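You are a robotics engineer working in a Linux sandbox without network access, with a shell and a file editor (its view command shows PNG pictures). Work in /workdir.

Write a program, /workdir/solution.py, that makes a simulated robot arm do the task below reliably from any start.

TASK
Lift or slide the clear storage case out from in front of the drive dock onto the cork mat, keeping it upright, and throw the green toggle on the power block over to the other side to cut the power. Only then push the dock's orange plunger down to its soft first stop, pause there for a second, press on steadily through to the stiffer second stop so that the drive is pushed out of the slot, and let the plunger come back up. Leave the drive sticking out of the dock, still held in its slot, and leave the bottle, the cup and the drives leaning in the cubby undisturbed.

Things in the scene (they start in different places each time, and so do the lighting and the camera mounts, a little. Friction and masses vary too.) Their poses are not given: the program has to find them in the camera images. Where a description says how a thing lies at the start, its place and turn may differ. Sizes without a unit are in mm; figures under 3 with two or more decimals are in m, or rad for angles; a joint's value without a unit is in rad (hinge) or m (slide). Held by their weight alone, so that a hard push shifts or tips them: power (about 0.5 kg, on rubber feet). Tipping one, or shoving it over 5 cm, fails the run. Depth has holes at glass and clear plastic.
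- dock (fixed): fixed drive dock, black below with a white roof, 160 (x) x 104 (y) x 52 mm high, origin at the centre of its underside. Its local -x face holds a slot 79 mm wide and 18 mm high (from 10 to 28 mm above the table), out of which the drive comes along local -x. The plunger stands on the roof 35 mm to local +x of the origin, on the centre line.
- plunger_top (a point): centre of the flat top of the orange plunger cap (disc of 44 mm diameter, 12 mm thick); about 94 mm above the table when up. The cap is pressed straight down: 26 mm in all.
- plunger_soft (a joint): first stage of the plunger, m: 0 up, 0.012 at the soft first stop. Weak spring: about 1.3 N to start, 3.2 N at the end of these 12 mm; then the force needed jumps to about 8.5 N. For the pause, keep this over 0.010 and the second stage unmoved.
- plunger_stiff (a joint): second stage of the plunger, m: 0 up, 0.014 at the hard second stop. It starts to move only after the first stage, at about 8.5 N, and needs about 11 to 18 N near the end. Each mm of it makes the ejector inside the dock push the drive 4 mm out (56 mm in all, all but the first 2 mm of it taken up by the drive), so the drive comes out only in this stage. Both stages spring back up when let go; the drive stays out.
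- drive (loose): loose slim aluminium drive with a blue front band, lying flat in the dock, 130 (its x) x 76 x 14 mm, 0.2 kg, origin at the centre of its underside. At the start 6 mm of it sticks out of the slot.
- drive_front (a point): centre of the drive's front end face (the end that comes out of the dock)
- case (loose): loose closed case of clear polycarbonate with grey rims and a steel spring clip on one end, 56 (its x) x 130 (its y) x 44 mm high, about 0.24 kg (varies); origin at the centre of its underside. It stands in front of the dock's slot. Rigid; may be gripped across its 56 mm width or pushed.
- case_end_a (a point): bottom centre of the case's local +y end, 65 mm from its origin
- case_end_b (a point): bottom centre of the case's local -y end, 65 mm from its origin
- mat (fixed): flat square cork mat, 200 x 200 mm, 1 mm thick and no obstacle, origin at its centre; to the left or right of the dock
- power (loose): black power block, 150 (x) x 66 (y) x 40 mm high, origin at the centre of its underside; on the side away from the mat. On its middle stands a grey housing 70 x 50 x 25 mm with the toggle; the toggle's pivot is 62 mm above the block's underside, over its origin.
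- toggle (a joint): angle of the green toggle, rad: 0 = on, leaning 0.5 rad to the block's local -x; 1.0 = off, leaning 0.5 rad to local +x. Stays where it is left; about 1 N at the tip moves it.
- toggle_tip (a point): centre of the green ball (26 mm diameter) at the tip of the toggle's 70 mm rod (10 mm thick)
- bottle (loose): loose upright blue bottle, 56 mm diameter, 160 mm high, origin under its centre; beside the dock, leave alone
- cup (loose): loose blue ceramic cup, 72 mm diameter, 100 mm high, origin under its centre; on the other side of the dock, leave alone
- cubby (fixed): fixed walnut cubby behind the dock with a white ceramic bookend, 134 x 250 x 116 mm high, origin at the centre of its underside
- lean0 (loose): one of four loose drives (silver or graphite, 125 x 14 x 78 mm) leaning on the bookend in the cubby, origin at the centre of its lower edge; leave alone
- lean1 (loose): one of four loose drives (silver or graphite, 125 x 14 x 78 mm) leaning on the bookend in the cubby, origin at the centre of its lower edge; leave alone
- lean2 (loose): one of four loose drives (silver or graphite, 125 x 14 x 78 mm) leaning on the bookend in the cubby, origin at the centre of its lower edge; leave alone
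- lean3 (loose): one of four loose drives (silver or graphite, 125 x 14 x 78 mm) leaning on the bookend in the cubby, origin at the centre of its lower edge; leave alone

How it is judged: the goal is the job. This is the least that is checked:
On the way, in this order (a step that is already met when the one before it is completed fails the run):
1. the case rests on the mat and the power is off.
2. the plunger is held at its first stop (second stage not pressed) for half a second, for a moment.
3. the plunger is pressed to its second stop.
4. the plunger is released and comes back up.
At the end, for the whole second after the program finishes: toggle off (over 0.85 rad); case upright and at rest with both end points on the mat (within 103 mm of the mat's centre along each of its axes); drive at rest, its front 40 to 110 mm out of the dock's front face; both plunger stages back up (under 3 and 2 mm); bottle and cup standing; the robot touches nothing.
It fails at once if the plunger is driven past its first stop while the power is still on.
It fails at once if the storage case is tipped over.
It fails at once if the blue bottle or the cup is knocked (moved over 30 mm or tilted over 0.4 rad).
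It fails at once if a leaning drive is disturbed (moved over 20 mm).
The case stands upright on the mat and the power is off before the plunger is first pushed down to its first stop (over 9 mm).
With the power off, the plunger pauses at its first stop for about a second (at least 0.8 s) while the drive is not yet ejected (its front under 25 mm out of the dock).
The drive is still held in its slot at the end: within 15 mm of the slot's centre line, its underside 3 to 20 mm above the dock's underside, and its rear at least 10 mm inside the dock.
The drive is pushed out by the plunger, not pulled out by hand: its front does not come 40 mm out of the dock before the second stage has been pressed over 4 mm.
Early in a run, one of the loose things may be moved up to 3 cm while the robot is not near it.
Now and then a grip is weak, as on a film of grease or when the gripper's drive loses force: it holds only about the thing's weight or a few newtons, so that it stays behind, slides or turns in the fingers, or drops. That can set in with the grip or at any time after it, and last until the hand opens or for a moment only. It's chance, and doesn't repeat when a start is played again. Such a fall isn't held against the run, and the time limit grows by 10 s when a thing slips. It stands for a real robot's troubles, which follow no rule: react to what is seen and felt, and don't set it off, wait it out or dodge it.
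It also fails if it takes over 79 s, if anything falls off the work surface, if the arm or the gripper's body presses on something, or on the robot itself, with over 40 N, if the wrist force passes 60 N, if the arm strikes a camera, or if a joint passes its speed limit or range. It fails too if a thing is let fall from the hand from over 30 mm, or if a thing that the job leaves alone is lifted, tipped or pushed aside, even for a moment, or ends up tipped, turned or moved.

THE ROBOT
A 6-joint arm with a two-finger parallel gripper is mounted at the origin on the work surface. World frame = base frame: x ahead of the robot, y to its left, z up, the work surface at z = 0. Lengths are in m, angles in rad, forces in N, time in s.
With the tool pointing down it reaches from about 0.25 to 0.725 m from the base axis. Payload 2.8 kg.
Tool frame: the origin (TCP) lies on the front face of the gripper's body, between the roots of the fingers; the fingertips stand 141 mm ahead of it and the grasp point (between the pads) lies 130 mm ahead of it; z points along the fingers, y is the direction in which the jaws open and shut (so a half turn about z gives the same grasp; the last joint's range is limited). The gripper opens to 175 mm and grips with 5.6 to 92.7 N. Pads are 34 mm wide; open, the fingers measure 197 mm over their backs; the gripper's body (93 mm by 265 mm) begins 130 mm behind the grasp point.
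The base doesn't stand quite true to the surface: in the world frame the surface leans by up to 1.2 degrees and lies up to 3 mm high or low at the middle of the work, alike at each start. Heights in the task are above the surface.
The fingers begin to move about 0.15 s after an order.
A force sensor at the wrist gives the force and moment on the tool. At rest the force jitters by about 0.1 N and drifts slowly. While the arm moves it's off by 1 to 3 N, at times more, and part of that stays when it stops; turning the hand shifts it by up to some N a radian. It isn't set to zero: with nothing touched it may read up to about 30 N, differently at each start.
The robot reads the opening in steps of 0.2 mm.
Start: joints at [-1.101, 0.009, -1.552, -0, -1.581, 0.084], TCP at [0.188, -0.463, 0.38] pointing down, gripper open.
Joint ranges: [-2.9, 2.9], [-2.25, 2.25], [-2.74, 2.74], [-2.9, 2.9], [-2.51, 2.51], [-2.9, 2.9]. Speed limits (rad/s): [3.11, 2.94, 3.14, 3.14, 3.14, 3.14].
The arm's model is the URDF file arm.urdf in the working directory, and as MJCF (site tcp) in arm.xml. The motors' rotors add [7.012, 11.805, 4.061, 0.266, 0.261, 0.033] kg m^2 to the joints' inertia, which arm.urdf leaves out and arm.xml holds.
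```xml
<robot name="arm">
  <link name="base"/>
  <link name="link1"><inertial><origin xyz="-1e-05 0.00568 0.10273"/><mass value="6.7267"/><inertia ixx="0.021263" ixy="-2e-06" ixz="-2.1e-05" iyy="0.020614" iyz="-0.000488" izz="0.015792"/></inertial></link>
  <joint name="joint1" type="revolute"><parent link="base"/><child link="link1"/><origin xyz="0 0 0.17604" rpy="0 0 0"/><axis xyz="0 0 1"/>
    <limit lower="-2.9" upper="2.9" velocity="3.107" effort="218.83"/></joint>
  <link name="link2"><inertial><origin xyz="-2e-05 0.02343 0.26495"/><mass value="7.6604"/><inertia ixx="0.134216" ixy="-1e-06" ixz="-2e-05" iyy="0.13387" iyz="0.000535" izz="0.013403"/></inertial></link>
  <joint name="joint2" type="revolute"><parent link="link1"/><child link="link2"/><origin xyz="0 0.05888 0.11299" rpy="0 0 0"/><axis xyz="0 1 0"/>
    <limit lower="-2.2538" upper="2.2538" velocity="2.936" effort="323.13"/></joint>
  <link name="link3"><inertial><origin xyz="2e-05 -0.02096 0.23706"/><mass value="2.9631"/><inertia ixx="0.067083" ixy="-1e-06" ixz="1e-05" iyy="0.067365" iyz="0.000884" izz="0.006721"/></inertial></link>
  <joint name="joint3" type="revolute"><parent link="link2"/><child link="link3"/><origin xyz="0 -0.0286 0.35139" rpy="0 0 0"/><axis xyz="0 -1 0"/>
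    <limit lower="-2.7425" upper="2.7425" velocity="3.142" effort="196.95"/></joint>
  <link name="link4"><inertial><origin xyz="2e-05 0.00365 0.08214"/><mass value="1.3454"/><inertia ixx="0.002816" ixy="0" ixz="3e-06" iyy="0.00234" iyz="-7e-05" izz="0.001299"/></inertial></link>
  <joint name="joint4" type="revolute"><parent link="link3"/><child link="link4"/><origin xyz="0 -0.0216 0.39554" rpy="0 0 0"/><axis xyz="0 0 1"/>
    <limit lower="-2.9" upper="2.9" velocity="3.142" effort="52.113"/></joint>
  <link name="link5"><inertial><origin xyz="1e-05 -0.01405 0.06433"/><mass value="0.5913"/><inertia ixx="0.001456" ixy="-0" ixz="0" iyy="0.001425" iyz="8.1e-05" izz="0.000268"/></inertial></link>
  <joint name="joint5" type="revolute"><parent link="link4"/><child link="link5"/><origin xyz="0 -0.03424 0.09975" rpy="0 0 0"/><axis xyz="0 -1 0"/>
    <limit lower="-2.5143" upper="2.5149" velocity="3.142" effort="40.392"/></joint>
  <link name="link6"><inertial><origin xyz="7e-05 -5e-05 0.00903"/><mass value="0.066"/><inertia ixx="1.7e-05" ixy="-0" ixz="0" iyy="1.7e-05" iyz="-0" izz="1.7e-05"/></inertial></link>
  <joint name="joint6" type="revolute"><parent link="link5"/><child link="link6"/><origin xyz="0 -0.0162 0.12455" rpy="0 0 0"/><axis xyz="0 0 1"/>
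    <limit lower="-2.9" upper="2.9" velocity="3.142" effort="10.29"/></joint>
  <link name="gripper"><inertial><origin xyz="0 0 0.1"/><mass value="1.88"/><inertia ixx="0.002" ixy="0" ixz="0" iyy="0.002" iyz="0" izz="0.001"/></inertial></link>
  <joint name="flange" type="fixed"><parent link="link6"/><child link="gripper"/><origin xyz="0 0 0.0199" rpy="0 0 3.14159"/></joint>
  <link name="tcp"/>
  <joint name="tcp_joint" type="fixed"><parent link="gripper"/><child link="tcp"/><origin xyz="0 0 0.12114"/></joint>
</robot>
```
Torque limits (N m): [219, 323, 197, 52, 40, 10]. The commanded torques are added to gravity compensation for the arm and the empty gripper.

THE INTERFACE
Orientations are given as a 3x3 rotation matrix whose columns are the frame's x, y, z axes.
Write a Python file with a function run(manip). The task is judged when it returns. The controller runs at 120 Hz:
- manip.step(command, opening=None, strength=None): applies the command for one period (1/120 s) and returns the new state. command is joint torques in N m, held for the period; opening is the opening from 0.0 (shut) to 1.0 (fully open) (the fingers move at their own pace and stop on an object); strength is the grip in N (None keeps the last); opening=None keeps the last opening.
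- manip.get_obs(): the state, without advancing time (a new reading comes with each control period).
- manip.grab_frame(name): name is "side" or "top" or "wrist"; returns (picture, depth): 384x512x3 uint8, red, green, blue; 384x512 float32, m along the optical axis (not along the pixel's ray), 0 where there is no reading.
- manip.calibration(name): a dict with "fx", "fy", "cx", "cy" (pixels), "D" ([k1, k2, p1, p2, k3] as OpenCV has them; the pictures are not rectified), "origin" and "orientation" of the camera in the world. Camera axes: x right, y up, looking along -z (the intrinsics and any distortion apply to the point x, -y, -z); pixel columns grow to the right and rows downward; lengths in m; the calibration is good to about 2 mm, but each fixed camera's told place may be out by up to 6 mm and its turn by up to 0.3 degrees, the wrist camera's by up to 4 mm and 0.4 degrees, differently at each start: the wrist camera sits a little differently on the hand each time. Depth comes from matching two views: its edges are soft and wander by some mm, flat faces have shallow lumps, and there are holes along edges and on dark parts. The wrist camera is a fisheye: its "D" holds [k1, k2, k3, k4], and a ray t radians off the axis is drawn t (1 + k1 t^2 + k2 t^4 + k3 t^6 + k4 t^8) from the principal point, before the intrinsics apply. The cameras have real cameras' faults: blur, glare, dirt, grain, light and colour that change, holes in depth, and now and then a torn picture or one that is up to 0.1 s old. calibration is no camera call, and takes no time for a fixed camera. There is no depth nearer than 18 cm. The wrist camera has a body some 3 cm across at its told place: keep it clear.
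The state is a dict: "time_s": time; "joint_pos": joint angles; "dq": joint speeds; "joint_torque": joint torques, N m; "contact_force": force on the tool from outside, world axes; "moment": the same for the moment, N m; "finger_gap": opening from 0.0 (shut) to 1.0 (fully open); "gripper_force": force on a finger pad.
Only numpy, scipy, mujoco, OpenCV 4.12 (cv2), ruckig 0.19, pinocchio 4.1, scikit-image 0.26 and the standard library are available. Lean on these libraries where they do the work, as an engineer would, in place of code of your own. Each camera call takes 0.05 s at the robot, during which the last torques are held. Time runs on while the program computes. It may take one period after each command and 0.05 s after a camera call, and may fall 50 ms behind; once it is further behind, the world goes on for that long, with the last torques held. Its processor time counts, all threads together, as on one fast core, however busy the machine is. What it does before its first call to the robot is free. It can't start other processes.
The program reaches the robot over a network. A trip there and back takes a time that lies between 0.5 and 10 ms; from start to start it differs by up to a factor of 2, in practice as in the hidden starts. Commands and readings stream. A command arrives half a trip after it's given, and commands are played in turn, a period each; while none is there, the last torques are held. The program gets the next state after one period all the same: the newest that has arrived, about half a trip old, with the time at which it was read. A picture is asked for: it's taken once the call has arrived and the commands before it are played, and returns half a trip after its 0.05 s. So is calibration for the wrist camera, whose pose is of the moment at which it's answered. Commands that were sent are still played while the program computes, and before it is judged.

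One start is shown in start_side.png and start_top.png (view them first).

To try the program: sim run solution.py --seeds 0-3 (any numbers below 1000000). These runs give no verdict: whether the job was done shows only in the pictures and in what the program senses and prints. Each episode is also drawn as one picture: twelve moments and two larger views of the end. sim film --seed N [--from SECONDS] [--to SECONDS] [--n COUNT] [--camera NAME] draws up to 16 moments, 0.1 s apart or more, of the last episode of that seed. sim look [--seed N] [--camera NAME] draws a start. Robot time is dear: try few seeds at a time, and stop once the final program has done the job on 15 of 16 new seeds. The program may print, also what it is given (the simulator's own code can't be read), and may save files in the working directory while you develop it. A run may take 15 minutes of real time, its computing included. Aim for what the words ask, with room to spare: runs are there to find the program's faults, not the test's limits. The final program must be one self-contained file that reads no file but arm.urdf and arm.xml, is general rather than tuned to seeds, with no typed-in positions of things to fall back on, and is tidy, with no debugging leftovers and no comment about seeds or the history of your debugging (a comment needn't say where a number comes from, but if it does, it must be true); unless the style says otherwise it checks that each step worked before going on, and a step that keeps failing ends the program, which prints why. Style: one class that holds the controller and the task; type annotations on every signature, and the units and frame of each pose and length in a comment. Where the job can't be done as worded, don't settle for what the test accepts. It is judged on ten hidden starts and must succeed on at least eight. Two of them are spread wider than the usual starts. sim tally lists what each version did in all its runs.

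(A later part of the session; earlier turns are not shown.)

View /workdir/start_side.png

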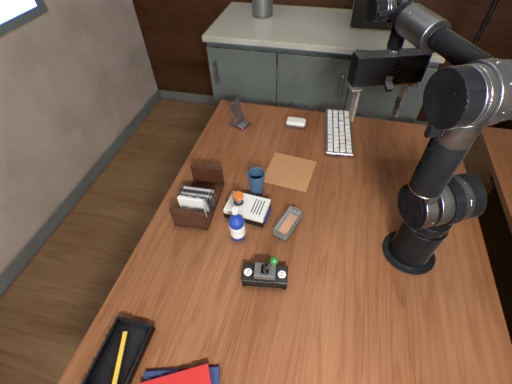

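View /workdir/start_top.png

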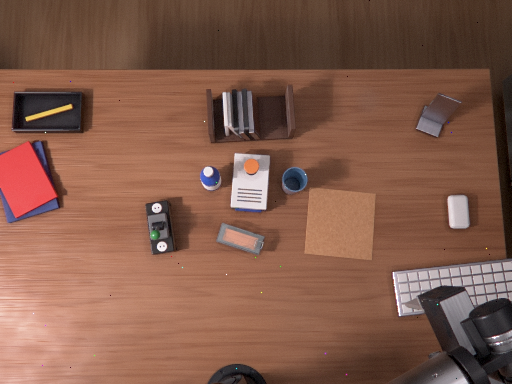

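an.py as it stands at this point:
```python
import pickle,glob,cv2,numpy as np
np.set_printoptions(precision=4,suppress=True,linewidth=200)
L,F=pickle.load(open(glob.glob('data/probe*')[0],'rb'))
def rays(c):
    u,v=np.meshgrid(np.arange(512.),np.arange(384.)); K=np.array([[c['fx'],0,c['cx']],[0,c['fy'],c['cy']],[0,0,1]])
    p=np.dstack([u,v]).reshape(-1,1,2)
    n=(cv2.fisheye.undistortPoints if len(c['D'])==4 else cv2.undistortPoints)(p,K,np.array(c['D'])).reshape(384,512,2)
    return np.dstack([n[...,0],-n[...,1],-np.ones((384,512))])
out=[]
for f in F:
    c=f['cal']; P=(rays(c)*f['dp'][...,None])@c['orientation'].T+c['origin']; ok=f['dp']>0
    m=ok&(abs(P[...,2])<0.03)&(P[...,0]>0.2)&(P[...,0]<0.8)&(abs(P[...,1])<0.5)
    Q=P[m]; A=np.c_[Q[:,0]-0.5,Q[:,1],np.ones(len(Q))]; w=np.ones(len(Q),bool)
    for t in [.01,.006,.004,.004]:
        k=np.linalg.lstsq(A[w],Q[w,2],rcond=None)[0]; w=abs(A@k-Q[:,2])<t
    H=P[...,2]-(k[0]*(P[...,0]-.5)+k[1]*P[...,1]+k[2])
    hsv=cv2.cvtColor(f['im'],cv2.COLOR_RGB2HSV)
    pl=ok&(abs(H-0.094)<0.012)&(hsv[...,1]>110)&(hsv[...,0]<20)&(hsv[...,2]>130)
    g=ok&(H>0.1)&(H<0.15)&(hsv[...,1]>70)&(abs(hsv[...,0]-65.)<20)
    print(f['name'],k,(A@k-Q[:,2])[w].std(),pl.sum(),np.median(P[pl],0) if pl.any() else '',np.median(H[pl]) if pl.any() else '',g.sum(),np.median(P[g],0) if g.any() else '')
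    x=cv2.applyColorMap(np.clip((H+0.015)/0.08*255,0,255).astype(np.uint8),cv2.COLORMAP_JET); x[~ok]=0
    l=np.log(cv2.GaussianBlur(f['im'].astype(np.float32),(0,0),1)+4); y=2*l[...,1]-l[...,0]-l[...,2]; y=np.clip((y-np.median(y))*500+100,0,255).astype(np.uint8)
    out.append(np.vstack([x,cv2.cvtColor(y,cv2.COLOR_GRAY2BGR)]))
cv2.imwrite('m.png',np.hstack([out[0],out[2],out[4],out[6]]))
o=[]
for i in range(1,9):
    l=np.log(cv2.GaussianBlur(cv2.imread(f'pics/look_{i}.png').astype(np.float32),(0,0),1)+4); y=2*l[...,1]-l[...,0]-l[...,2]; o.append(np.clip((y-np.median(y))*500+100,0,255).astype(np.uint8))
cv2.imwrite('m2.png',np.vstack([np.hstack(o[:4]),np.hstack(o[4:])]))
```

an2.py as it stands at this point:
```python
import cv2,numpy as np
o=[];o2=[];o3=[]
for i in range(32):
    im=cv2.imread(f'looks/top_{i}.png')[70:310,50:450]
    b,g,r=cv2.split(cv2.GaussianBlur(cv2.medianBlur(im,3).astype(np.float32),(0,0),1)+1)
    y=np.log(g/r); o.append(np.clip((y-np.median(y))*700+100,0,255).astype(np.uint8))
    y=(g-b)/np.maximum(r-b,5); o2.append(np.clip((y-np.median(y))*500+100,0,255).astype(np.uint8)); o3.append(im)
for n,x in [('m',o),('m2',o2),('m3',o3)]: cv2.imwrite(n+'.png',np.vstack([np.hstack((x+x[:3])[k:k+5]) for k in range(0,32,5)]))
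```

```bash
cd /workdir; cat > solution.py <<'EOF'
"""Cut the power, move the storage case onto the mat and eject the drive from its dock.

Units are m, rad, s and N. Unless a comment says otherwise, everything is in the world (base) frame:
  pose    [x, y, z, yaw]: a hand pose is the point between the fingertips, with the tool pointing
          down and its x axis at yaw; a thing's pose is its origin, with its local x axis at yaw.
  height  distance above the work surface, which is measured anew in every view.
  view    one rectified colour and depth picture with its camera and surface (see DockTask.look).
"""
from __future__ import annotations

import itertools
from collections import deque
from typing import Any, Callable

import cv2
import mujoco
import numpy as np
import ruckig
from scipy.spatial.transform import Rotation

Array = np.ndarray
View = dict[str, Any]
Size = tuple[float, float]  # extent along a thing's local x and y, m

# Controller
DT = 1 / 120  # s
KP, KD, KI = 400.0, 32.0, 2000.0  # joint acceleration per error: 1/s^2, 1/s, 1/s^3
JOINT_FRICTION = np.array([6.0, 8.5, 4.7, 1.2, 1.3, 0.27])  # N m, a little under the measured values
TRAVEL_SPEED, TURN_SPEED = 0.4, 1.5  # m/s, rad/s
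YAW_RANGE = 2.6  # rad either side of the hand's bearing from the base; inside the last joint's range
REACH = (0.25, 0.76)  # m from the base axis, where things are looked for
COLLISION_FORCE = 32.0  # N of change during one move
TRIES = 3

# Hand (m, tool frame)
FINGER_LENGTH, FINGER_THICKNESS, FINGER_WIDTH = 0.141, 0.011, 0.034
MAX_GAP = 0.175
BODY_SIZE = (0.093, 0.265)
GRIP_FORCE = 40.0  # N

# Things (m, each in its own frame)
DOCK_SIZE, DOCK_HEIGHT = (0.160, 0.104), 0.052
CAP_OFFSET, CAP_RADIUS, CAP_HEIGHT, CAP_THICKNESS = 0.035, 0.022, 0.094, 0.012
SOFT_TRAVEL, STIFF_TRAVEL = 0.012, 0.014
DRIVE_WIDTH, DRIVE_HEIGHT, DRIVE_PROUD = 0.076, 0.024, 0.006
CASE_SIZE, CASE_HEIGHT = (0.056, 0.130), 0.044
MAT_SIDE = 0.200
POWER_SIZE, POWER_HEIGHT = (0.150, 0.066), 0.040
PIVOT_HEIGHT, ROD_LENGTH, BALL_RADIUS = 0.062, 0.070, 0.013
TOGGLE_LEAN = 0.5  # rad from upright, at either end of the throw
BALL_HEIGHT = PIVOT_HEIGHT + ROD_LENGTH * np.cos(TOGGLE_LEAN)

# Heights of the fingertips above the surface (m)
TRAVEL_HEIGHT = 0.20  # clears the bottle, the tallest thing
GRIP_HEIGHT = 0.016
CARRY_LIFT = 0.016  # added to GRIP_HEIGHT


def heading(yaw: float) -> Array:
    """Horizontal unit 3-vector at yaw (rad)."""
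    return np.array([np.cos(yaw), np.sin(yaw), 0.0])


def shifted(pose: Array, x: float = 0.0, y: float = 0.0, z: float = 0.0, yaw: float = 0.0) -> Array:
    """The pose moved by x, y (m, along its own heading and to the left of it), z (m, up) and yaw (rad)."""
    return pose + np.r_[x * heading(pose[3]) + y * heading(pose[3] + np.pi / 2) + [0, 0, z], yaw]


def local_xy(pose: Array, points: Array) -> Array:
    """World points (m) in the horizontal frame of a pose; leading axes broadcast."""
    dx, dy = points[..., 0] - pose[..., 0], points[..., 1] - pose[..., 1]
    c, s = np.cos(pose[..., 3]), np.sin(pose[..., 3])
    return np.stack([c * dx + s * dy, c * dy - s * dx], axis=-1)


def rectangle_distance(pose: Array, size: Size, points: Array) -> Array:
    """Horizontal distance (m, negative inside) of world points from a rectangle centred on a pose."""
    excess = np.abs(local_xy(pose, points)) - np.array(size) / 2
    ex, ey = excess[..., 0], excess[..., 1]
    return np.hypot(np.maximum(ex, 0), np.maximum(ey, 0)) + np.minimum(np.maximum(ex, ey), 0)


def outline(pose: Array, size: Size) -> Array:
    """World points [x, y] (m), about 1 cm apart, around a rectangle centred on a pose."""
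    xs, ys = (np.linspace(-side / 2, side / 2, round(side / 0.01) + 1) for side in size)
    rim = [(x, y) for x in xs for y in ys[[0, -1]]] + [(x, y) for y in ys for x in xs[[0, -1]]]
    return np.array([shifted(pose, x, y)[:2] for x, y in rim])


def fit_plane(points: Array) -> Array:
    """Coefficients [a, b, c] of z = a x + b y + c through the work surface among world points (m)."""
    design = np.c_[points[:, :2], np.ones(len(points))]
    plane = np.zeros(3)
    for tolerance in (0.025, 0.010, 0.005, 0.004):
        near = np.abs(design @ plane - points[:, 2]) < tolerance
        if near.sum() < 100:
            raise RuntimeError("the work surface is not in view")
        plane = np.linalg.lstsq(design[near], points[near, 2], rcond=None)[0]
    return plane


def on_surface(view: View, xy: Array, yaw: float = 0.0) -> Array:
    """The pose on the view's work surface at world xy (m)."""
    return np.array([xy[0], xy[1], view["plane"] @ [xy[0], xy[1], 1.0], yaw])


def plan_view(view: View, image: Array, centre: Array, height: float, cells: int, cell: float) -> Array:
    """Resample an image onto the level `height` (m) above the surface, as seen from straight above.

    The result has 2 * cells + 1 square cells of `cell` m each way around the pose `centre`;
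    columns run along that pose's x axis and rows along its y axis.
    """
    axes = np.array([heading(centre[3]), heading(centre[3] + np.pi / 2)]) * cell
    axes[:, 2] = axes[:, :2] @ view["plane"][:2]
    corner = on_surface(view, centre)[:3] + [0, 0, height] - cells * axes.sum(axis=0)
    homography = view["projection"] @ np.c_[axes.T, corner - view["origin"]]
    return cv2.warpPerspective(image, homography, (2 * cells + 1,) * 2,
                               flags=cv2.INTER_LINEAR | cv2.WARP_INVERSE_MAP)


def search(view: View, score_map: Callable[[Array, int], Array], near: Array, radius: float,
           turns: Array, cell: float) -> tuple[Array, float]:
    """The best-scoring pose in reach within `radius` (m) of `near`, turned by one of `turns` (rad).

    score_map(centre, cells) scores each cell of a plan view around the pose `centre`.
    """
    cells = round(radius / cell)
    steps = np.arange(-cells, cells + 1) * cell
    best, best_score = near, -np.inf
    for turn in turns:
        centre = shifted(near, yaw=turn)
        base = local_xy(centre, np.zeros(2))
        reach = np.hypot(steps[None] - base[0], steps[:, None] - base[1])
        scores = np.where((reach > REACH[0]) & (reach < REACH[1]), score_map(centre, cells), -np.inf)
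        row, column = np.unravel_index(scores.argmax(), scores.shape)
        if scores[row, column] > best_score:
            best, best_score = shifted(centre, steps[column], steps[row]), float(scores[row, column])
    return on_surface(view, best, best[3]), best_score


def fit_rectangle(view: View, evidence: Array, size: Size, height: float, near: Array,
                  radius: float) -> tuple[Array, float]:
    """Pose (yaw up to a half turn) and score of the rectangle that best covers an evidence image.

    The rectangle lies at `height` (m) within `radius` (m) of `near`. The score is the mean
    evidence (0 to 1) inside it less that in a band around it.
    """
    evidence = cv2.GaussianBlur(evidence.astype(np.float32), (0, 0), 1.2)

    def scorer(cell: float) -> Callable[[Array, int], Array]:
        inner = [2 * int(side / cell / 2) + 1 for side in size]
        outer = [side + 2 * round(0.012 / cell) for side in inner]
        pad = max(outer) // 2

        def score_map(centre: Array, cells: int) -> Array:
            plan = plan_view(view, evidence, centre, height, cells + pad, cell)
            inside, whole = (cv2.boxFilter(plan, -1, box, normalize=False)[pad:-pad, pad:-pad]
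                             for box in (inner, outer))
            return inside / np.prod(inner) - (whole - inside) / (np.prod(outer) - np.prod(inner))
        return score_map

    rough, _ = search(view, scorer(0.005), near, radius, np.radians(np.arange(-90, 90, 6)), 0.005)
    return search(view, scorer(0.001), rough, 0.010, np.radians(np.arange(-6, 6.1, 0.75)), 0.001)


def find_blob(view: View, strength: Array, height: float, near: Array, radius: float,
              size: float) -> tuple[Array, float]:
    """Pose under, and peak strength of, the strongest round blob within `radius` (m) of `near`.

    The blob is taken to be `size` (m) in radius, with its centre at `height` (m).
    """
    def smoothed(centre: Array, cells: int) -> Array:
        return cv2.GaussianBlur(plan_view(view, strength, centre, height, cells, size / 5), (0, 0), 2.0)

    centre, peak = search(view, smoothed, near, radius, np.zeros(1), size / 5)
    cells, cell = 40, size / 25
    rows, columns = np.mgrid[-cells:cells + 1, -cells:cells + 1]
    for _ in range(3):
        plan = plan_view(view, strength, centre, height, cells, cell)
        blob = (plan > 0.4 * peak) & (np.hypot(rows, columns) < 1.4 * size / cell)
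        if not blob.any():
            return centre, 0.0
        centre = shifted(centre, columns[blob].mean() * cell, rows[blob].mean() * cell)
    return on_surface(view, centre), peak


def find_ball(view: View, near: Array, radius: float) -> Array:
    """Pose under the toggle's green ball, within `radius` (m) of `near`."""
    red, green, blue = cv2.split(view["rgb"])
    greenness = (green - np.maximum(red, blue)) * ~(view["height"] > 0.16) * ~view["hand"]
    ball, peak = find_blob(view, greenness, BALL_HEIGHT, near, radius, BALL_RADIUS)
    if peak < 6:
        raise RuntimeError("the toggle's green ball is not in view")
    return ball


def find_cap(view: View, near: Array, radius: float) -> Array:
    """Pose under the plunger's orange cap, within `radius` (m) of `near`."""
    red, _, blue = cv2.split(view["rgb"])
    orangeness = (red - blue) * ~(view["height"] < DOCK_HEIGHT)
    cap, peak = find_blob(view, orangeness, CAP_HEIGHT - CAP_THICKNESS / 2, near, radius, CAP_RADIUS)
    if peak < 25:
        raise RuntimeError("the plunger's orange cap is not in view")
    return cap


def find_dock(view: View, near: Array, radius: float) -> tuple[Array, Array]:
    """Poses of the dock and of the point under its cap, from the white roof within `radius` (m) of `near`."""
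    height, blue = view["height"], view["rgb"][..., 2]
    pale = blue > np.median(blue[np.abs(height) < 0.005])
    roof = pale & ~(np.abs(height - DOCK_HEIGHT) > 0.014)
    dock, score = fit_rectangle(view, roof, DOCK_SIZE, DOCK_HEIGHT, near, radius)
    if score < 0.4:
        raise RuntimeError("the dock is not in view")
    cap = find_cap(view, dock, 1.3 * CAP_OFFSET)
    if local_xy(dock, cap)[0] < 0:
        dock[3] += np.pi
    return dock, cap


def find_power(view: View, near: Array) -> tuple[Array, Array]:
    """Poses of the power block (its x axis within a quarter turn of near's) and under its ball."""
    raised = ~(view["height"] < POWER_HEIGHT / 2) & ~view["hand"]
    ball = find_ball(view, near, 0.10)
    block, score = fit_rectangle(view, raised, POWER_SIZE, POWER_HEIGHT, np.r_[ball[:3], near[3]], 0.05)
    if score < 0.45:
        raise RuntimeError("the power block is not in view")
    return block, ball


def find_case(view: View, others: list[tuple[Array, Size, float]], near: Array, radius: float) -> Array | None:
    """Pose of the upright case (yaw up to a half turn) within `radius` (m) of `near`, if it is there.

    Its clear walls leave a hole in the depth picture, edged by the rims. `others` lists the
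    pose, size and height of things that must not be taken for it.
    """
    evidence = (np.isnan(view["height"]) + 0.6 * (np.abs(view["height"] - 0.04) < 0.02)) * ~view["hand"]
    for pose, size, height in others:
        rim = outline(pose, size)
        points = np.vstack([np.c_[rim, np.full(len(rim), pose[2] + z)] for z in (0.0, height)])
        pixels = (points - view["origin"]) @ view["projection"].T
        cv2.fillConvexPoly(evidence, cv2.convexHull((pixels[:, :2] / pixels[:, 2:]).astype(np.int32)), 0.0)
    case, score = fit_rectangle(view, evidence, CASE_SIZE, CASE_HEIGHT, near, radius)
    return case if score > 0.5 else None


def find_mat(views: list[View], near: Array, radius: float) -> tuple[Array, float]:
    """Pose and score of the mat within `radius` (m) of `near`.

    Cork and wood differ only a little and differently in each light, so this looks for a square
    of bare surface with the same colour step across all four sides, measured against the steps
    that grain, noise and shadows make elsewhere in the picture.
    """
    cell = 0.005
    half = round(MAT_SIDE / 2 / cell)
    pad = half + 3

    def colour_steps(view: View, layers: Array, centre: Array, cells: int) -> list[Array]:
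        """Step in mean log colour across an edge through each cell, along the rows and the columns."""
        plan = plan_view(view, layers, centre, 0.0, cells, cell)
        steps = []
        for axis, strip in enumerate([(2 * half - 3, 3), (3, 2 * half - 3)]):
            sums = cv2.blur(plan, strip)
            means = sums[..., :3] / np.where(sums[..., 3:] > 0.4, sums[..., 3:], np.nan)
            steps.append(np.roll(means, -2, axis) - np.roll(means, 2, axis))
        return steps

    whitened = []
    for view in views:
        clutter = cv2.medianBlur((~(np.abs(view["height"]) < 0.010)).astype(np.uint8), 3)
        bare = 1.0 - cv2.dilate(clutter, np.ones((5, 5), np.uint8)).astype(np.float32)
        layers = cv2.blur(np.dstack([np.log(view["rgb"] + 10) * bare[..., None], bare]), (3, 3))
        samples = np.reshape(colour_steps(view, layers, near, round(radius / cell) + pad), (-1, 3))
        samples = samples[np.isfinite(samples[:, 0])]
        if len(samples) < 100:
            continue
        variances, axes = np.linalg.eigh(samples.T @ samples / len(samples))
        layers[..., :3] = layers[..., :3] @ (axes / np.sqrt(variances + 1e-6))
        whitened.append((view, layers))

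    def score_map(centre: Array, cells: int) -> Array:
        low, mid, high = (slice(pad + k, pad + k + 2 * cells + 1) for k in (-half, 0, half))
        total = np.zeros((2 * cells + 1,) * 2)
        for view, layers in whitened:
            rows, columns = (np.nan_to_num(step) for step in colour_steps(view, layers, centre, cells + pad))
            sides = np.stack([rows[low, mid], -rows[high, mid], columns[mid, low], -columns[mid, high]])
            common = sides.sum(axis=0)
            common /= np.sqrt(np.einsum("ijc,ijc->ij", common, common))[..., None] + 1e-6
            total += np.arcsinh(np.einsum("sijc,ijc->sij", sides, common)).mean(axis=0) / len(whitened)
        return total

    rough, _ = search(views[0], score_map, near, radius, np.radians(np.arange(-45, 45, 6)), cell)
    return search(views[0], score_map, rough, 0.015, np.radians(np.arange(-4, 5)), cell)


def drive_protrusion(view: View, dock: Array) -> float:
    """How far (m) the drive's blue front band stands out of the dock's front face."""
    red, green, blue = cv2.split(view["rgb"])
    blueness = (blue - np.maximum(red, green)) * ~(view["height"] > 0.04)
    cells, cell = 120, 0.001
    front = shifted(dock, -DOCK_SIZE[0] / 2, yaw=np.pi)
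    profile = plan_view(view, blueness, front, DRIVE_HEIGHT, cells, cell)[cells - 25:cells + 26, cells:].mean(axis=0)
    return float(np.flatnonzero(profile > profile.max() / 2)[-1] * cell) if profile.max() > 10 else 0.0


class DockTask:
    """The arm's torque controller and the task that it carries out."""

    def __init__(self, manip: Any) -> None:
        self.manip = manip
        self.model = mujoco.MjModel.from_xml_path("arm.xml")
        self.model.opt.gravity[:] = 0  # the robot compensates gravity itself
        self.data = mujoco.MjData(self.model)
        self.lenses: dict[str, tuple[Array, Array, Array, Array]] = {}
        self.obs = manip.get_obs()
        self.forces = deque([np.array(self.obs["contact_force"])], maxlen=60)  # N, newest last
        self.q_ref = np.array(self.obs["joint_pos"])  # rad
        self.dq_ref = np.zeros(6)  # rad/s
        self.integral = np.zeros(6)  # rad/s^2
        self.gap = MAX_GAP  # m, commanded between the pads
        tip, rotation, _ = self.kinematics(self.q_ref)
        self.pose = np.r_[tip, np.arctan2(rotation[1, 0], rotation[0, 0])]  # commanded hand pose
        self.home = self.pose.copy()  # hand pose that leaves the fixed cameras' view free
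        self.camera_error = np.zeros(2)  # m, told less true wrist camera place, in the hand pose's frame
        self.camera_offset = np.zeros(2)  # m, wrist camera's place in the hand pose's frame
        self.standing = np.empty((0, 3))  # m, [x, y, height] of points seen on the taller things
        self.dock, self.cap, self.power, self.case, self.mat = np.full((5, 4), np.nan)  # poses, once seen

    # ---- Controller

    def kinematics(self, q: Array) -> tuple[Array, Array, Array]:
        """Fingertip point (m), tool orientation and fingertip Jacobian in the world at joint angles q."""
        self.data.qpos[:] = q
        mujoco.mj_kinematics(self.model, self.data)
        mujoco.mj_comPos(self.model, self.data)
        site = self.data.site("tcp")
        rotation = site.xmat.reshape(3, 3).copy()
        tip = site.xpos + FINGER_LENGTH * rotation[:, 2]
        jacobian = np.zeros((6, 6))
        mujoco.mj_jac(self.model, self.data, jacobian[:3], jacobian[3:], tip, self.model.body("gripper").id)
        return tip, rotation, jacobian

    def send(self, torque: Array) -> None:
        """Apply joint torques (N m) for one period."""
        self.obs = self.manip.step(torque, self.gap / MAX_GAP, GRIP_FORCE)
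        self.forces.append(np.array(self.obs["contact_force"]))

    def servo(self, pose: Array, velocity: Array) -> None:
        """Follow a hand pose and its rate for one period: computed torque with friction feedforward."""
        wanted = np.c_[heading(pose[3]), heading(pose[3] - np.pi / 2), [0, 0, -1]]
        tip, rotation, jacobian = self.kinematics(self.q_ref)
        pose_error = np.r_[pose[:3] - tip, Rotation.from_matrix(wanted @ rotation.T).as_rotvec()]
        twist = np.r_[velocity[:3], 0, 0, velocity[3]]
        change, dq = np.linalg.solve(jacobian, np.c_[pose_error, twist]).T
        if np.abs(dq).max() > 2.8 or np.any(np.abs(self.q_ref + change) > self.model.jnt_range[:, 1] - 0.05):
            raise RuntimeError("a move would take a joint too near its speed limit or the end of its range")
        ddq = (dq - self.dq_ref) / DT
        self.pose, self.q_ref, self.dq_ref = pose, self.q_ref + change, dq
        error = self.q_ref - self.obs["joint_pos"]
        self.integral += KI * error * DT
        self.data.qpos[:], self.data.qvel[:] = self.obs["joint_pos"], dq
        self.data.qacc[:] = ddq + KP * error + KD * (dq - self.obs["dq"]) + self.integral
        mujoco.mj_inverse(self.model, self.data)
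        self.send(self.data.qfrc_inverse + JOINT_FRICTION * np.tanh(dq / 0.004))

    def hold(self, duration: float) -> None:
        """Keep the hand pose for `duration` (s)."""
        for _ in range(round(duration / DT)):
            self.servo(self.pose, np.zeros(4))

    def rest(self) -> None:
        """Settle, then leave the arm to joint friction, which holds it still while the program computes."""
        self.hold(0.2)
        self.integral[:] = 0
        self.send(np.zeros(6))

    def force(self, duration: float = 0.04) -> Array:
        """Wrist force (N, world axes, not zeroed) averaged over the last `duration` (s)."""
        return np.mean(list(self.forces)[-round(duration / DT):], axis=0)

    def tare(self) -> Array:
        """Wrist force (N, world axes) at rest."""
        self.hold(0.3)
        return self.force(0.15)

    def measured_gap(self) -> float:
        """Distance between the pads (m)."""
        return self.obs["finger_gap"] * MAX_GAP

    def move(self, goal: Array, speed: float = TRAVEL_SPEED, until: Callable[[], bool] | None = None) -> bool:
        """Move the hand straight to a pose at up to `speed` (m/s); brake and return True if `until` holds."""
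        start, span, start_force = self.pose, goal - self.pose, self.force()
        # Progress is counted in seconds at full speed, so that its speed limit is 1.
        length = max(np.linalg.norm(span[:3]) / speed, abs(span[3]) / TURN_SPEED, 1e-6)
        ramp = 0.08 + 0.6 * max(np.linalg.norm(span[:3]), 0.2 * abs(span[3])) / length  # s to full speed
        generator, request, state = ruckig.Ruckig(1, DT), ruckig.InputParameter(1), ruckig.OutputParameter(1)
        request.target_position, request.max_velocity = [length], [1.0]
        request.max_acceleration, request.max_jerk = [1 / ramp], [3 / ramp ** 2]
        stopped = collided = False
        result = ruckig.Result.Working
        while result == ruckig.Result.Working:
            result = generator.update(request, state)
            state.pass_to_input(request)
            self.servo(start + span * state.new_position[0] / length, span * state.new_velocity[0] / length)
            collided = collided or np.linalg.norm(self.force() - start_force) > COLLISION_FORCE
            if not stopped and (collided or (until is not None and until())):
                stopped = True
                request.control_interface = ruckig.ControlInterface.Velocity
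                request.max_acceleration, request.max_jerk = [3 / ramp], [30 / ramp ** 2]
        if collided:
            raise RuntimeError("the hand ran into something")
        return stopped

    def guarded_move(self, goal: Array, speed: float, limit: float) -> bool:
        """Move to a hand pose at `speed` (m/s); stop and return True if `limit` (N) opposes the move."""
        zero = self.tare()
        direction = (goal - self.pose)[:3] / np.linalg.norm((goal - self.pose)[:3])
        return self.move(goal, speed, lambda: (zero - self.force(0.06)) @ direction > limit)

    def set_gap(self, gap: float) -> None:
        """Move the fingers to `gap` (m) and wait until they are there or have stopped on something."""
        self.gap = gap
        self.hold(0.25)
        for _ in range(20):
            before = self.measured_gap()
            self.hold(0.1)
            if abs(self.measured_gap() - before) < 0.0005:
                return

    def hand_yaw(self, place: Array, yaw: float) -> float:
        """Of the hand yaws (rad) a half turn apart from `yaw`, the nearest that is in range at `place`."""
        options = yaw + np.pi * np.arange(-5, 6)
        options = options[np.abs(options - np.arctan2(place[1], place[0])) < YAW_RANGE - 0.4]
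        return float(options[np.abs(options - self.pose[3]).argmin()])

    def rise(self, place: Array) -> None:
        """Move straight up to the travel height over the surface at the pose `place`."""
        self.move(np.r_[self.pose[:2], place[2] + TRAVEL_HEIGHT, self.pose[3]])

    # ---- Cameras

    def lens(self, name: str, calibration: dict[str, Any]) -> tuple[Array, Array, Array, Array]:
        """Pinhole matrix, its rays at unit depth (OpenCV camera axes) and the two rectification maps."""
        if name not in self.lenses:
            c = calibration
            matrix = np.array([[c["fx"], 0, c["cx"]], [0, c["fy"], c["cy"]], [0, 0, 1]])
            rectifier = cv2.fisheye.initUndistortRectifyMap if name == "wrist" else cv2.initUndistortRectifyMap
            maps = rectifier(matrix, np.array(c["D"], float), np.eye(3), matrix, (512, 384), cv2.CV_32FC1)
            rows, columns = np.mgrid[:384, :512]
            rays = np.dstack([columns, rows, np.ones_like(rows)]) @ np.linalg.inv(matrix).T
            self.lenses[name] = matrix, rays.astype(np.float32), maps[0], maps[1]
        return self.lenses[name]

    def look(self, name: str) -> View:
        """A view from a camera with the arm at rest; the median of three frames drops a faulty one."""
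        self.rest()
        frames = [self.manip.grab_frame(name) for _ in range(3)]
        rgb, depth = (np.maximum(np.minimum(a, b), np.minimum(np.maximum(a, b), c)) for a, b, c in zip(*frames))
        view = self.make_view(name, rgb, depth, self.manip.calibration(name))
        self.note_standing(view)
        return view

    def make_view(self, name: str, rgb: Array, depth: Array, calibration: dict[str, Any]) -> View:
        """Rectify a picture and its depth (m) and place them in the world.

        rgb: colour, 0 to 255. points: world point of each pixel (m). height: of each pixel (m, NaN
        without depth). hand: pixels that the gripper may hide. plane: the surface, see fit_plane.
        origin, projection: the world point p is drawn at the pixel projection @ (p - origin).
        """
        matrix, rays, map_x, map_y = self.lens(name, calibration)
        rotation = np.array(calibration["orientation"]) * [1, -1, -1]
        origin = np.array(calibration["origin"], float)
        projection = matrix @ rotation.T
        hand = np.zeros(depth.shape, bool)
        if name == "wrist":
            origin[:2] = shifted(np.r_[origin, self.pose[3]], *-self.camera_error)[:2]
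            self.camera_offset = local_xy(self.pose, origin)
            fingertip = projection @ (shifted(self.pose, FINGER_WIDTH / 2)[:3] - origin)
            hand[int(fingertip[1] / fingertip[2]) - 8:] = True
        rgb = cv2.remap(cv2.medianBlur(rgb, 3), map_x, map_y, cv2.INTER_LINEAR, borderMode=cv2.BORDER_REPLICATE)
        depth = cv2.remap(depth, map_x, map_y, cv2.INTER_NEAREST, borderMode=cv2.BORDER_REPLICATE)
        points = cv2.transform(rays * np.where(depth > 0, depth, np.nan)[..., None], np.c_[rotation, origin])
        sample = points[::4, ::4].reshape(-1, 3)
        plane = fit_plane(sample[np.hypot(sample[:, 0], sample[:, 1]) < REACH[1]].astype(float))
        height = points @ np.r_[-plane[:2], 1.0].astype(np.float32) - np.float32(plane[2])
        return {"rgb": rgb.astype(np.float32), "points": points, "height": height, "hand": hand,
                "plane": plane, "origin": origin, "projection": projection}

    def note_standing(self, view: View) -> None:
        """Remember the points on things taller than the dock, without the false ones along depth edges."""
        height, kernel = np.nan_to_num(view["height"]), np.ones((3, 3), np.uint8)
        smooth = cv2.morphologyEx(height, cv2.MORPH_GRADIENT, kernel) < 0.02
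        seen = smooth & (height > DOCK_HEIGHT + 0.02) & (height < TRAVEL_HEIGHT - 0.025)
        points = np.vstack([self.standing, np.c_[view["points"][seen][:, :2], height[seen]]])
        points = points[np.argsort(-points[:, 2])]
        _, highest = np.unique(np.round(points[:, :2] / 0.008) @ [1000, 1], return_index=True)
        self.standing = points[highest]

    def look_down_on(self, place: Array, yaw: float, height: float = TRAVEL_HEIGHT) -> View:
        """A wrist view with the camera straight over the pose `place`, fingertips at `height` (m)."""
        camera = np.r_[place[:2], place[2] + height, self.hand_yaw(place, yaw)]
        self.move(shifted(camera, *-self.camera_offset))
        return self.look("wrist")

    def solid_things(self) -> list[tuple[Array, Size, float]]:
        """Pose, size (m) and height (m) of the dock with the drive's end, and of the power block."""
        dock_size = (DOCK_SIZE[0] + DRIVE_PROUD, DOCK_SIZE[1])
        return [(shifted(self.dock, -DRIVE_PROUD / 2), dock_size, DOCK_HEIGHT),
                (self.power, POWER_SIZE, POWER_HEIGHT)]

    # ---- Task

    def run(self) -> None:
        """Do the whole job, or print why it was given up."""
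        try:
            self.retry(self.survey)
            self.retry(self.calibrate_wrist_camera)
            self.cut_power()
            self.retry(self.inspect_mat)
            self.move_case()
            self.eject_drive()
            self.report("done")
        except RuntimeError as failure:
            self.report(f"giving up: {failure}")
        self.dq_ref[:] = 0
        self.rest()

    def report(self, text: str) -> None:
        """Print a line with the robot's time."""
        print(f"{self.obs['time_s']:5.1f} s  {text}")

    def retry(self, measurement: Callable[[], Any]) -> Any:
        """Repeat a measurement that fails; the last failure is passed on."""
        for _ in range(TRIES - 1):
            try:
                return measurement()
            except RuntimeError as failure:
                self.report(f"looking again: {failure}")
        return measurement()

    def survey(self) -> None:
        """Find every thing roughly with the fixed cameras."""
        top, side = self.look("top"), self.look("side")
        middle = np.array([np.mean(REACH), 0.0, 0.0, 0.0])
        self.dock, self.cap = find_dock(top, middle, np.mean(REACH))
        self.power, ball = find_power(top, find_ball(top, middle, REACH[1]))
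        if local_xy(self.power, ball)[0] > 0:
            self.power[3] += np.pi  # the toggle starts leaning to the block's -x
        case = find_case(top, self.solid_things(), shifted(self.dock, -DOCK_SIZE[0]), 0.15)
        if case is None:
            raise RuntimeError("the case is not in front of the dock")
        self.case = case
        self.mat, score = find_mat([top, side], self.case, 0.5)
        self.report(f"survey: mat score {score:.2f}")

    def calibrate_wrist_camera(self) -> None:
        """See the fixed cap from two hand poses a half turn apart, where the camera's errors are opposite."""
        first = self.hand_yaw(self.cap, self.dock[3] + np.pi / 2)
        second = first - np.pi * np.sign(first - np.arctan2(self.cap[1], self.cap[0]))
        sightings = []
        for yaw in (first, second):
            self.move(np.r_[self.cap[:2], self.cap[2] + TRAVEL_HEIGHT, yaw])
            sightings.append(find_dock(self.look("wrist"), self.dock, 0.04))
        (dock_a, cap_a), (dock_b, cap_b) = sightings
        cap = (cap_a + cap_b) / 2
        error = local_xy(np.r_[cap[:3], second], cap_b)
        if np.linalg.norm(error) > 0.012:
            raise RuntimeError("the two views of the plunger disagree")
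        self.camera_error += error
        dock_b[3] = dock_a[3] + np.angle(np.exp(1j * (dock_b[3] - dock_a[3])))
        self.dock, self.cap = (dock_a + dock_b) / 2, cap
        self.report(f"wrist camera corrected by {np.round(error * 1000, 1)} mm")

    def toggle_lean(self) -> float:
        """Update the power block's pose from above; return the toggle's lean (rad, positive towards off)."""
        view = self.look_down_on(self.power, self.power[3] + np.pi / 2)
        self.power, ball = find_power(view, self.power)
        along, across = local_xy(self.power, ball)
        if abs(across) > 0.008 or abs(along) > ROD_LENGTH * np.sin(TOGGLE_LEAN) + 0.008:
            raise RuntimeError("the toggle's ball is not seen over the power block")
        return float(np.arcsin(along / ROD_LENGTH))

    def cut_power(self) -> None:
        """Throw the toggle and see that it is over."""
        self.gap = 0.0
        for attempt in range(TRIES + 1):
            lean = self.retry(self.toggle_lean)
            self.report(f"toggle at {lean + TOGGLE_LEAN:.2f} rad")
            if lean > TOGGLE_LEAN - 0.09:
                return
            if attempt < TRIES:
                self.push_toggle(lean)
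        raise RuntimeError("the toggle will not go over")

    def push_toggle(self, lean: float) -> None:
        """Push the ball from `lean` (rad) to the end of its throw with the back of the shut fingers."""
        yaw = self.pose[3]

        def touching(ball_lean: float, standoff: float = 0.0) -> Array:
            """Hand pose `standoff` (m) behind the ball, with the fingertips just below its centre."""
            along = ROD_LENGTH * np.sin(ball_lean) - BALL_RADIUS - FINGER_THICKNESS - standoff
            return np.r_[shifted(self.power, along, z=BALL_HEIGHT - 0.008)[:3], yaw]

        start = touching(lean, 0.014)
        self.move(np.r_[start[:2], self.pose[2:]])
        if not self.guarded_move(start, 0.10, 6.0):
            # The block tips at about 3 N, so the last stretch is slow and stops on less than that.
            zero, forward = self.tare(), heading(self.power[3])
            self.move(touching(max(lean, TOGGLE_LEAN - 0.15)), 0.04, lambda: (zero - self.force(0.1)) @ forward > 4.0)
            self.move(touching(TOGGLE_LEAN), 0.012, lambda: (zero - self.force(0.1)) @ forward > 2.2)
            self.move(self.pose - np.r_[0.012 * forward, 0.0], 0.08)
        self.rise(self.power)

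    def inspect_mat(self) -> None:
        """Confirm the mat's pose from close by."""
        self.gap = MAX_GAP
        view = self.look_down_on(self.mat, self.case[3] + np.pi / 2, TRAVEL_HEIGHT + 0.06)
        mat, score = find_mat([view], self.mat, 0.15)
        self.report(f"mat score {score:.2f}, moved {np.linalg.norm((mat - self.mat)[:2]) * 1000:.0f} mm")
        if score < 1.0:
            raise RuntimeError("the mat is not where the fixed cameras saw it")
        self.mat = mat

    def locate_case(self) -> None:
        """Update the case's pose from straight above; if it is not near there, ask the top camera."""
        for _ in range(TRIES + 1):
            view = self.look_down_on(self.case, self.case[3] + np.pi / 2)
            case = find_case(view, self.solid_things(), self.case, 0.15)
            if case is not None and np.linalg.norm((case - self.case)[:2]) < 0.025:
                self.case = case
                return
            if case is None:
                self.move(self.home)
                case = find_case(self.look("top"), self.solid_things(), self.case, 0.4)
            if case is not None:
                self.case = case
        raise RuntimeError("the case cannot be found")

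    def mat_margin(self, case: Array) -> float:
        """How far (m) the nearer end point of the case at the pose `case` lies inside the mat's edge."""
        ends = np.array([shifted(case, y=side * CASE_SIZE[1] / 2) for side in (-1, 1)])
        return float(-rectangle_distance(self.mat, (MAT_SIDE, MAT_SIDE), ends).max())

    def drive_lane(self) -> tuple[Array, Size]:
        """Pose and size (m) of the strip in front of the slot that the drive needs."""
        return shifted(self.dock, -DOCK_SIZE[0] / 2 - 0.055), (0.110, DRIVE_WIDTH)

    def move_case(self) -> None:
        """Carry the case until it is seen to stand on the mat, out of the drive's way."""
        for attempt in range(TRIES + 2):
            self.locate_case()
            margin = self.mat_margin(self.case)
            clearance = rectangle_distance(*self.drive_lane(), outline(self.case, CASE_SIZE)).min()
            self.report(f"case ends {margin * 1000:.0f} mm inside the mat, {clearance * 1000:.0f} mm from the drive's way")
            if margin > 0.010 and clearance > 0.008:
                return
            if attempt <= TRIES:
                self.carry_case()
        raise RuntimeError("the case could not be brought onto the mat")

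    def clearance(self, hands: Array, footprints: list[Size]) -> Array:
        """Free distance (m) around the hand at each of the poses `hands`, down at the grip height.

        `footprints` are the sizes (m, tool axes) of the fingers and of what they hold.
        """
        rims = [np.c_[outline(pose, size), np.full(len(outline(pose, size)), height)]
                for pose, size, height in self.solid_things()]
        points = np.vstack([self.standing, *rims])
        corners = hands.reshape(-1, 4)[:, :2]
        points = points[np.all((points[:, :2] > corners.min(0) - 0.17) & (points[:, :2] < corners.max(0) + 0.17), 1)]
        tall = points[points[:, 2] > GRIP_HEIGHT + FINGER_LENGTH - 0.035]
        parts = [(size, points) for size in footprints] + [(BODY_SIZE, tall)]
        return np.min([rectangle_distance(hands[..., None, :], size, group).min(axis=-1, initial=1.0)
                       for size, group in parts], axis=0)

    def plan_grip(self) -> tuple[Array, Size, float]:
        """Hand pose on the case, the case's size in tool axes (m) and the gap (m) to come down with.

        The grip is across the case's width, or along its length if a finger has no room beside it.
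        """
        for turn, held in ((np.pi / 2, CASE_SIZE[::-1]), (0.0, CASE_SIZE)):
            grip = np.r_[shifted(self.case, z=GRIP_HEIGHT)[:3], self.hand_yaw(self.case, self.case[3] + turn)]
            for play in (0.016, 0.012, 0.008):
                gap = held[1] + 2 * play
                if self.clearance(grip, [(FINGER_WIDTH, gap + 2 * FINGER_THICKNESS)]) > 0.6 * play:
                    return grip, held, gap
        raise RuntimeError("there is no room to grip the case")

    def plan_carry(self, grip: Array, held: Size, gap: float) -> tuple[Array, Array]:
        """Hand poses (at the grip height) to back away from the dock to, and to set the case down at."""
        footprints = [held, (FINGER_WIDTH, gap + 2 * FINGER_THICKNESS)]
        lane = outline(*self.drive_lane())
        shifts, turns = np.linspace(-0.04, 0.04, 5), np.radians(np.arange(-90, 91, 15))
        goals = np.array([np.r_[shifted(self.mat, x, y, GRIP_HEIGHT)[:3], grip[3] + turn]
                          for x, y, turn in itertools.product(shifts, shifts, turns)])
        goals = goals[np.abs(goals[:, 3] - np.arctan2(goals[:, 1], goals[:, 0])) < YAW_RANGE - 0.1]
        margins = np.array([self.mat_margin(shifted(goal, yaw=self.case[3] - grip[3])) for goal in goals])
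        room = np.minimum(self.clearance(goals, footprints), rectangle_distance(goals[:, None], held, lane).min(axis=1))
        merit = (np.minimum(margins, 0.035) + np.minimum(room, 0.035) - 0.003 * np.abs(goals[:, 3] - grip[3])
                 - 0.05 * np.linalg.norm(goals[:, :2] - self.mat[:2], axis=1))
        shares = np.linspace(0, 1, 12)[:, None]
        plans = []
        for index, back in itertools.product(np.argsort(-merit)[:6], (0.02, 0.05, 0.08)):
            via = grip - np.r_[back * heading(self.dock[3]), 0.0]
            way = self.clearance(via + shares * (goals[index] - via), footprints).min()
            plans.append((merit[index] + 2 * min(way, 0.03) - 0.02 * back, way, via, goals[index]))
        _, way, via, goal = max(plans, key=lambda plan: plan[0])
        if way < 0.005:
            raise RuntimeError("there is no free way to the mat")
        return via, goal

    def carry_case(self) -> None:
        """Grip the case, carry it low over the surface and set it down; stop where it is lost."""
        grip, held, gap = self.plan_grip()
        via, goal = self.plan_carry(grip, held, gap)

        def lost() -> bool:
            return not -0.004 < self.measured_gap() - held[1] < 0.012

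        self.gap = gap
        self.move(np.r_[grip[:2], self.pose[2], grip[3]])
        self.set_gap(gap)
        self.move(shifted(grip, z=CASE_HEIGHT), 0.25)
        if self.guarded_move(grip, 0.05, 7.0):
            self.report("the fingers met something on the way down")
            self.rise(self.case)
            return
        self.set_gap(0.0)
        legs = [(grip, 0.06), (via, 0.12), (goal, 0.15)]
        if lost() or any(self.move(shifted(pose, z=CARRY_LIFT), speed, lost) for pose, speed in legs):
            self.report("the case is not in the fingers")
        self.gap = min(self.measured_gap(), held[1]) if lost() else 0.0
        floor = np.r_[self.pose[:2], min(self.pose[2], goal[2]) - 0.002, self.pose[3]]
        if not lost():
            self.guarded_move(floor, 0.02, 7.0)
        self.case = np.r_[self.pose[:2], self.case[2], self.case[3] + self.pose[3] - grip[3]]
        self.set_gap(gap)
        self.move(shifted(self.pose, z=CASE_HEIGHT), 0.12)
        self.rise(self.case)

    def eject_drive(self) -> None:
        """Work the plunger and see that the drive is out and the cap is back up."""
        self.gap = 0.0
        for _ in range(TRIES):
            self.press_plunger()
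            view = self.look_down_on(shifted(self.dock, -DOCK_SIZE[0] / 2), self.dock[3] + np.pi / 2)
            protrusion = drive_protrusion(view, self.dock)
            on_cap = np.linalg.norm(view["points"][..., :2] - self.cap[:2], axis=-1) < 0.7 * CAP_RADIUS
            cap_height = np.median(view["height"][on_cap]) if on_cap.any() else np.nan
            self.report(f"drive {protrusion * 1000:.0f} mm out, cap {cap_height * 1000:.0f} mm high")
            if cap_height < CAP_HEIGHT - 0.005:
                raise RuntimeError("the plunger has not come back up")
            if protrusion > 0.045:
                return
        raise RuntimeError("the drive does not come out")

    def press_plunger(self) -> None:
        """Press to the first stop, pause, press through to the second stop and let go."""
        top = np.r_[shifted(self.cap, z=CAP_HEIGHT)[:3], self.hand_yaw(self.cap, self.dock[3] + np.pi / 2)]
        self.move(np.r_[top[:2], self.pose[2], top[3]])
        self.move(shifted(top, z=0.008), 0.2)
        zero = self.tare()[2]
        history: deque[float] = deque(maxlen=40)

        def at_first_stop() -> bool:
            """The force jumps, which a slowly changing sensor error does not mimic."""
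            history.append(self.force(0.025)[2] - zero)
            return history[-1] > 7.0 or (history[-1] > 4.0 and history[-1] - history[0] > 1.8)

        self.move(shifted(top, z=-0.004), 0.010, at_first_stop)
        if not self.move(shifted(top, z=-SOFT_TRAVEL - 0.007), 0.004, at_first_stop):
            raise RuntimeError("the plunger's first stop was not felt")
        first_stop = self.pose
        self.hold(1.2)
        self.report(f"first stop {(top[2] - first_stop[2]) * 1000:.1f} mm down, {self.force(0.5)[2] - zero:.1f} N")
        bottomed = self.move(shifted(first_stop, z=-STIFF_TRAVEL - 0.004), 0.008, lambda: self.force()[2] - zero > 24.0)
        self.hold(0.3)
        travel = first_stop[2] - self.pose[2]
        self.report(f"second stop {travel * 1000:.1f} mm further, {self.force(0.1)[2] - zero:.1f} N")
        self.move(shifted(top, z=0.008), 0.04)
        self.rise(self.cap)
        if not bottomed or travel < STIFF_TRAVEL - 0.003:
            raise RuntimeError("the plunger's second stop was not reached")


def run(manip: Any) -> None:
    """Entry point."""
    cv2.setNumThreads(1)
    DockTask(manip).run()
EOF
cat > devtail.py <<'EOF'


import pickle, time
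_Base = DockTask
class DockTask(_Base):
    def __init__(self, manip):
        self.log=[]; self.frames=[]; self.notes=[]
        super().__init__(manip)
    def send(self, torque):
        super().send(torque); o=self.obs
        self.log.append(np.r_[o['time_s'], self.pose, self.q_ref, o['joint_pos'], o['contact_force'], o['finger_gap'], o['gripper_force'], torque, o['moment']])
    def make_view(self, name, rgb, depth, cal):
        self.frames.append(dict(name=name,im=rgb,dp=depth,cal=cal,pose=self.pose.copy(),err=self.camera_error.copy(),t=self.obs['time_s']))
        return super().make_view(name,rgb,depth,cal)
    def report(self,text):
        self.notes.append((self.obs['time_s'],text,{k:getattr(self,k).copy() for k in 'dock cap power case mat standing'.split()})); super().report(text)
    def plan_carry(self,grip,held,gap):
        v,g=super().plan_carry(grip,held,gap); print('   grip',grip.round(3),held,gap,'via',v.round(3),'goal',g.round(3),'mat',self.mat.round(3)); return v,g
    def run(self):
        try: super().run()
        finally:
            n=f'data/run_{time.time():.0f}_{np.random.default_rng().integers(1000)}.pkl'; print(n)
            pickle.dump((np.array(self.log),self.frames,self.notes),open(n,'wb'))
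EOF
cat > off.py <<'EOF'
import pickle,glob,cv2,numpy as np,time
import solution as S
cv2.setNumThreads(1)
np.set_printoptions(precision=4,suppress=True,linewidth=200)
class M:
    def get_obs(s): return dict(contact_force=np.zeros(3),joint_pos=np.array([-1.101,0.009,-1.552,0,-1.581,0.084]),time_s=0)
def mk(T,f):
    if 'pose' in f: T.pose=f['pose']; T.camera_error=f['err']
    else:
        tip,R,_=T.kinematics(f['q']); T.pose=np.r_[tip,np.arctan2(R[1,0],R[0,0])]
    return T.make_view(f['name'],f['im'],f['dp'],f['cal'])
EOF
cat > t1.py <<'EOF'
from off import *
L,F=pickle.load(open(glob.glob('data/probe*')[0],'rb'))
T=S.DockTask(M())
t=time.time(); V=[mk(T,f) for f in F]; print((time.time()-t)/len(F))
it=iter([V[0],V[2]])
def look(n):
    v=next(it); T.note_standing(v); return v
T.look=look
t=time.time(); T.survey(); print(time.time()-t, T.dock,T.cap,T.power,T.case,T.mat,len(T.standing))
for i in (7,9):
    t=time.time(); print(S.find_dock(V[i],T.dock,.04),S.find_case(V[i],T.solid_things(),T.case,.15),S.drive_protrusion(V[i],T.dock),time.time()-t)
print(S.find_case(V[5],T.solid_things(),T.case,.15))
t=time.time(); print(S.find_mat([V[6]],T.mat,.15),time.time()-t)
t=time.time(); g=T.plan_grip(); print(g,T.plan_carry(*g),time.time()-t)
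# mat finder on the look pictures (no depth: wood-coloured pixels stand in for bare surface)
o=[]
for i in range(32):
    v=dict(V[0]); im=cv2.imread(f'looks/top_{i}.png')[...,::-1].copy(); v['rgb']=cv2.medianBlur(im,3).astype(np.float32)
    b=cv2.GaussianBlur(v['rgb'],(0,0),1); wood=(b[...,0]-b[...,2]>18)&(b[...,0]>=b[...,1])&(b[...,1]>.45*b[...,0]); wood[:75]=0
    v['height']=np.where(wood,0,0.05)
    m,s=S.find_mat([v],T.case,.5); print(i,m,round(s,2))
    r=S.outline(m,(.2,.2)); p=(np.c_[r,np.zeros(len(r))]-v['origin'])@v['projection'].T
    for q in p[:,:2]/p[:,2:]: im[int(q[1]),int(q[0])]=(0,0,255)
    o.append(im[110:310,50:450,::-1])
cv2.imwrite('m.png',np.vstack([np.hstack(o[k:k+4]) for k in range(0,32,4)]))
EOF
OMP_NUM_THREADS=1 python t1.py
```

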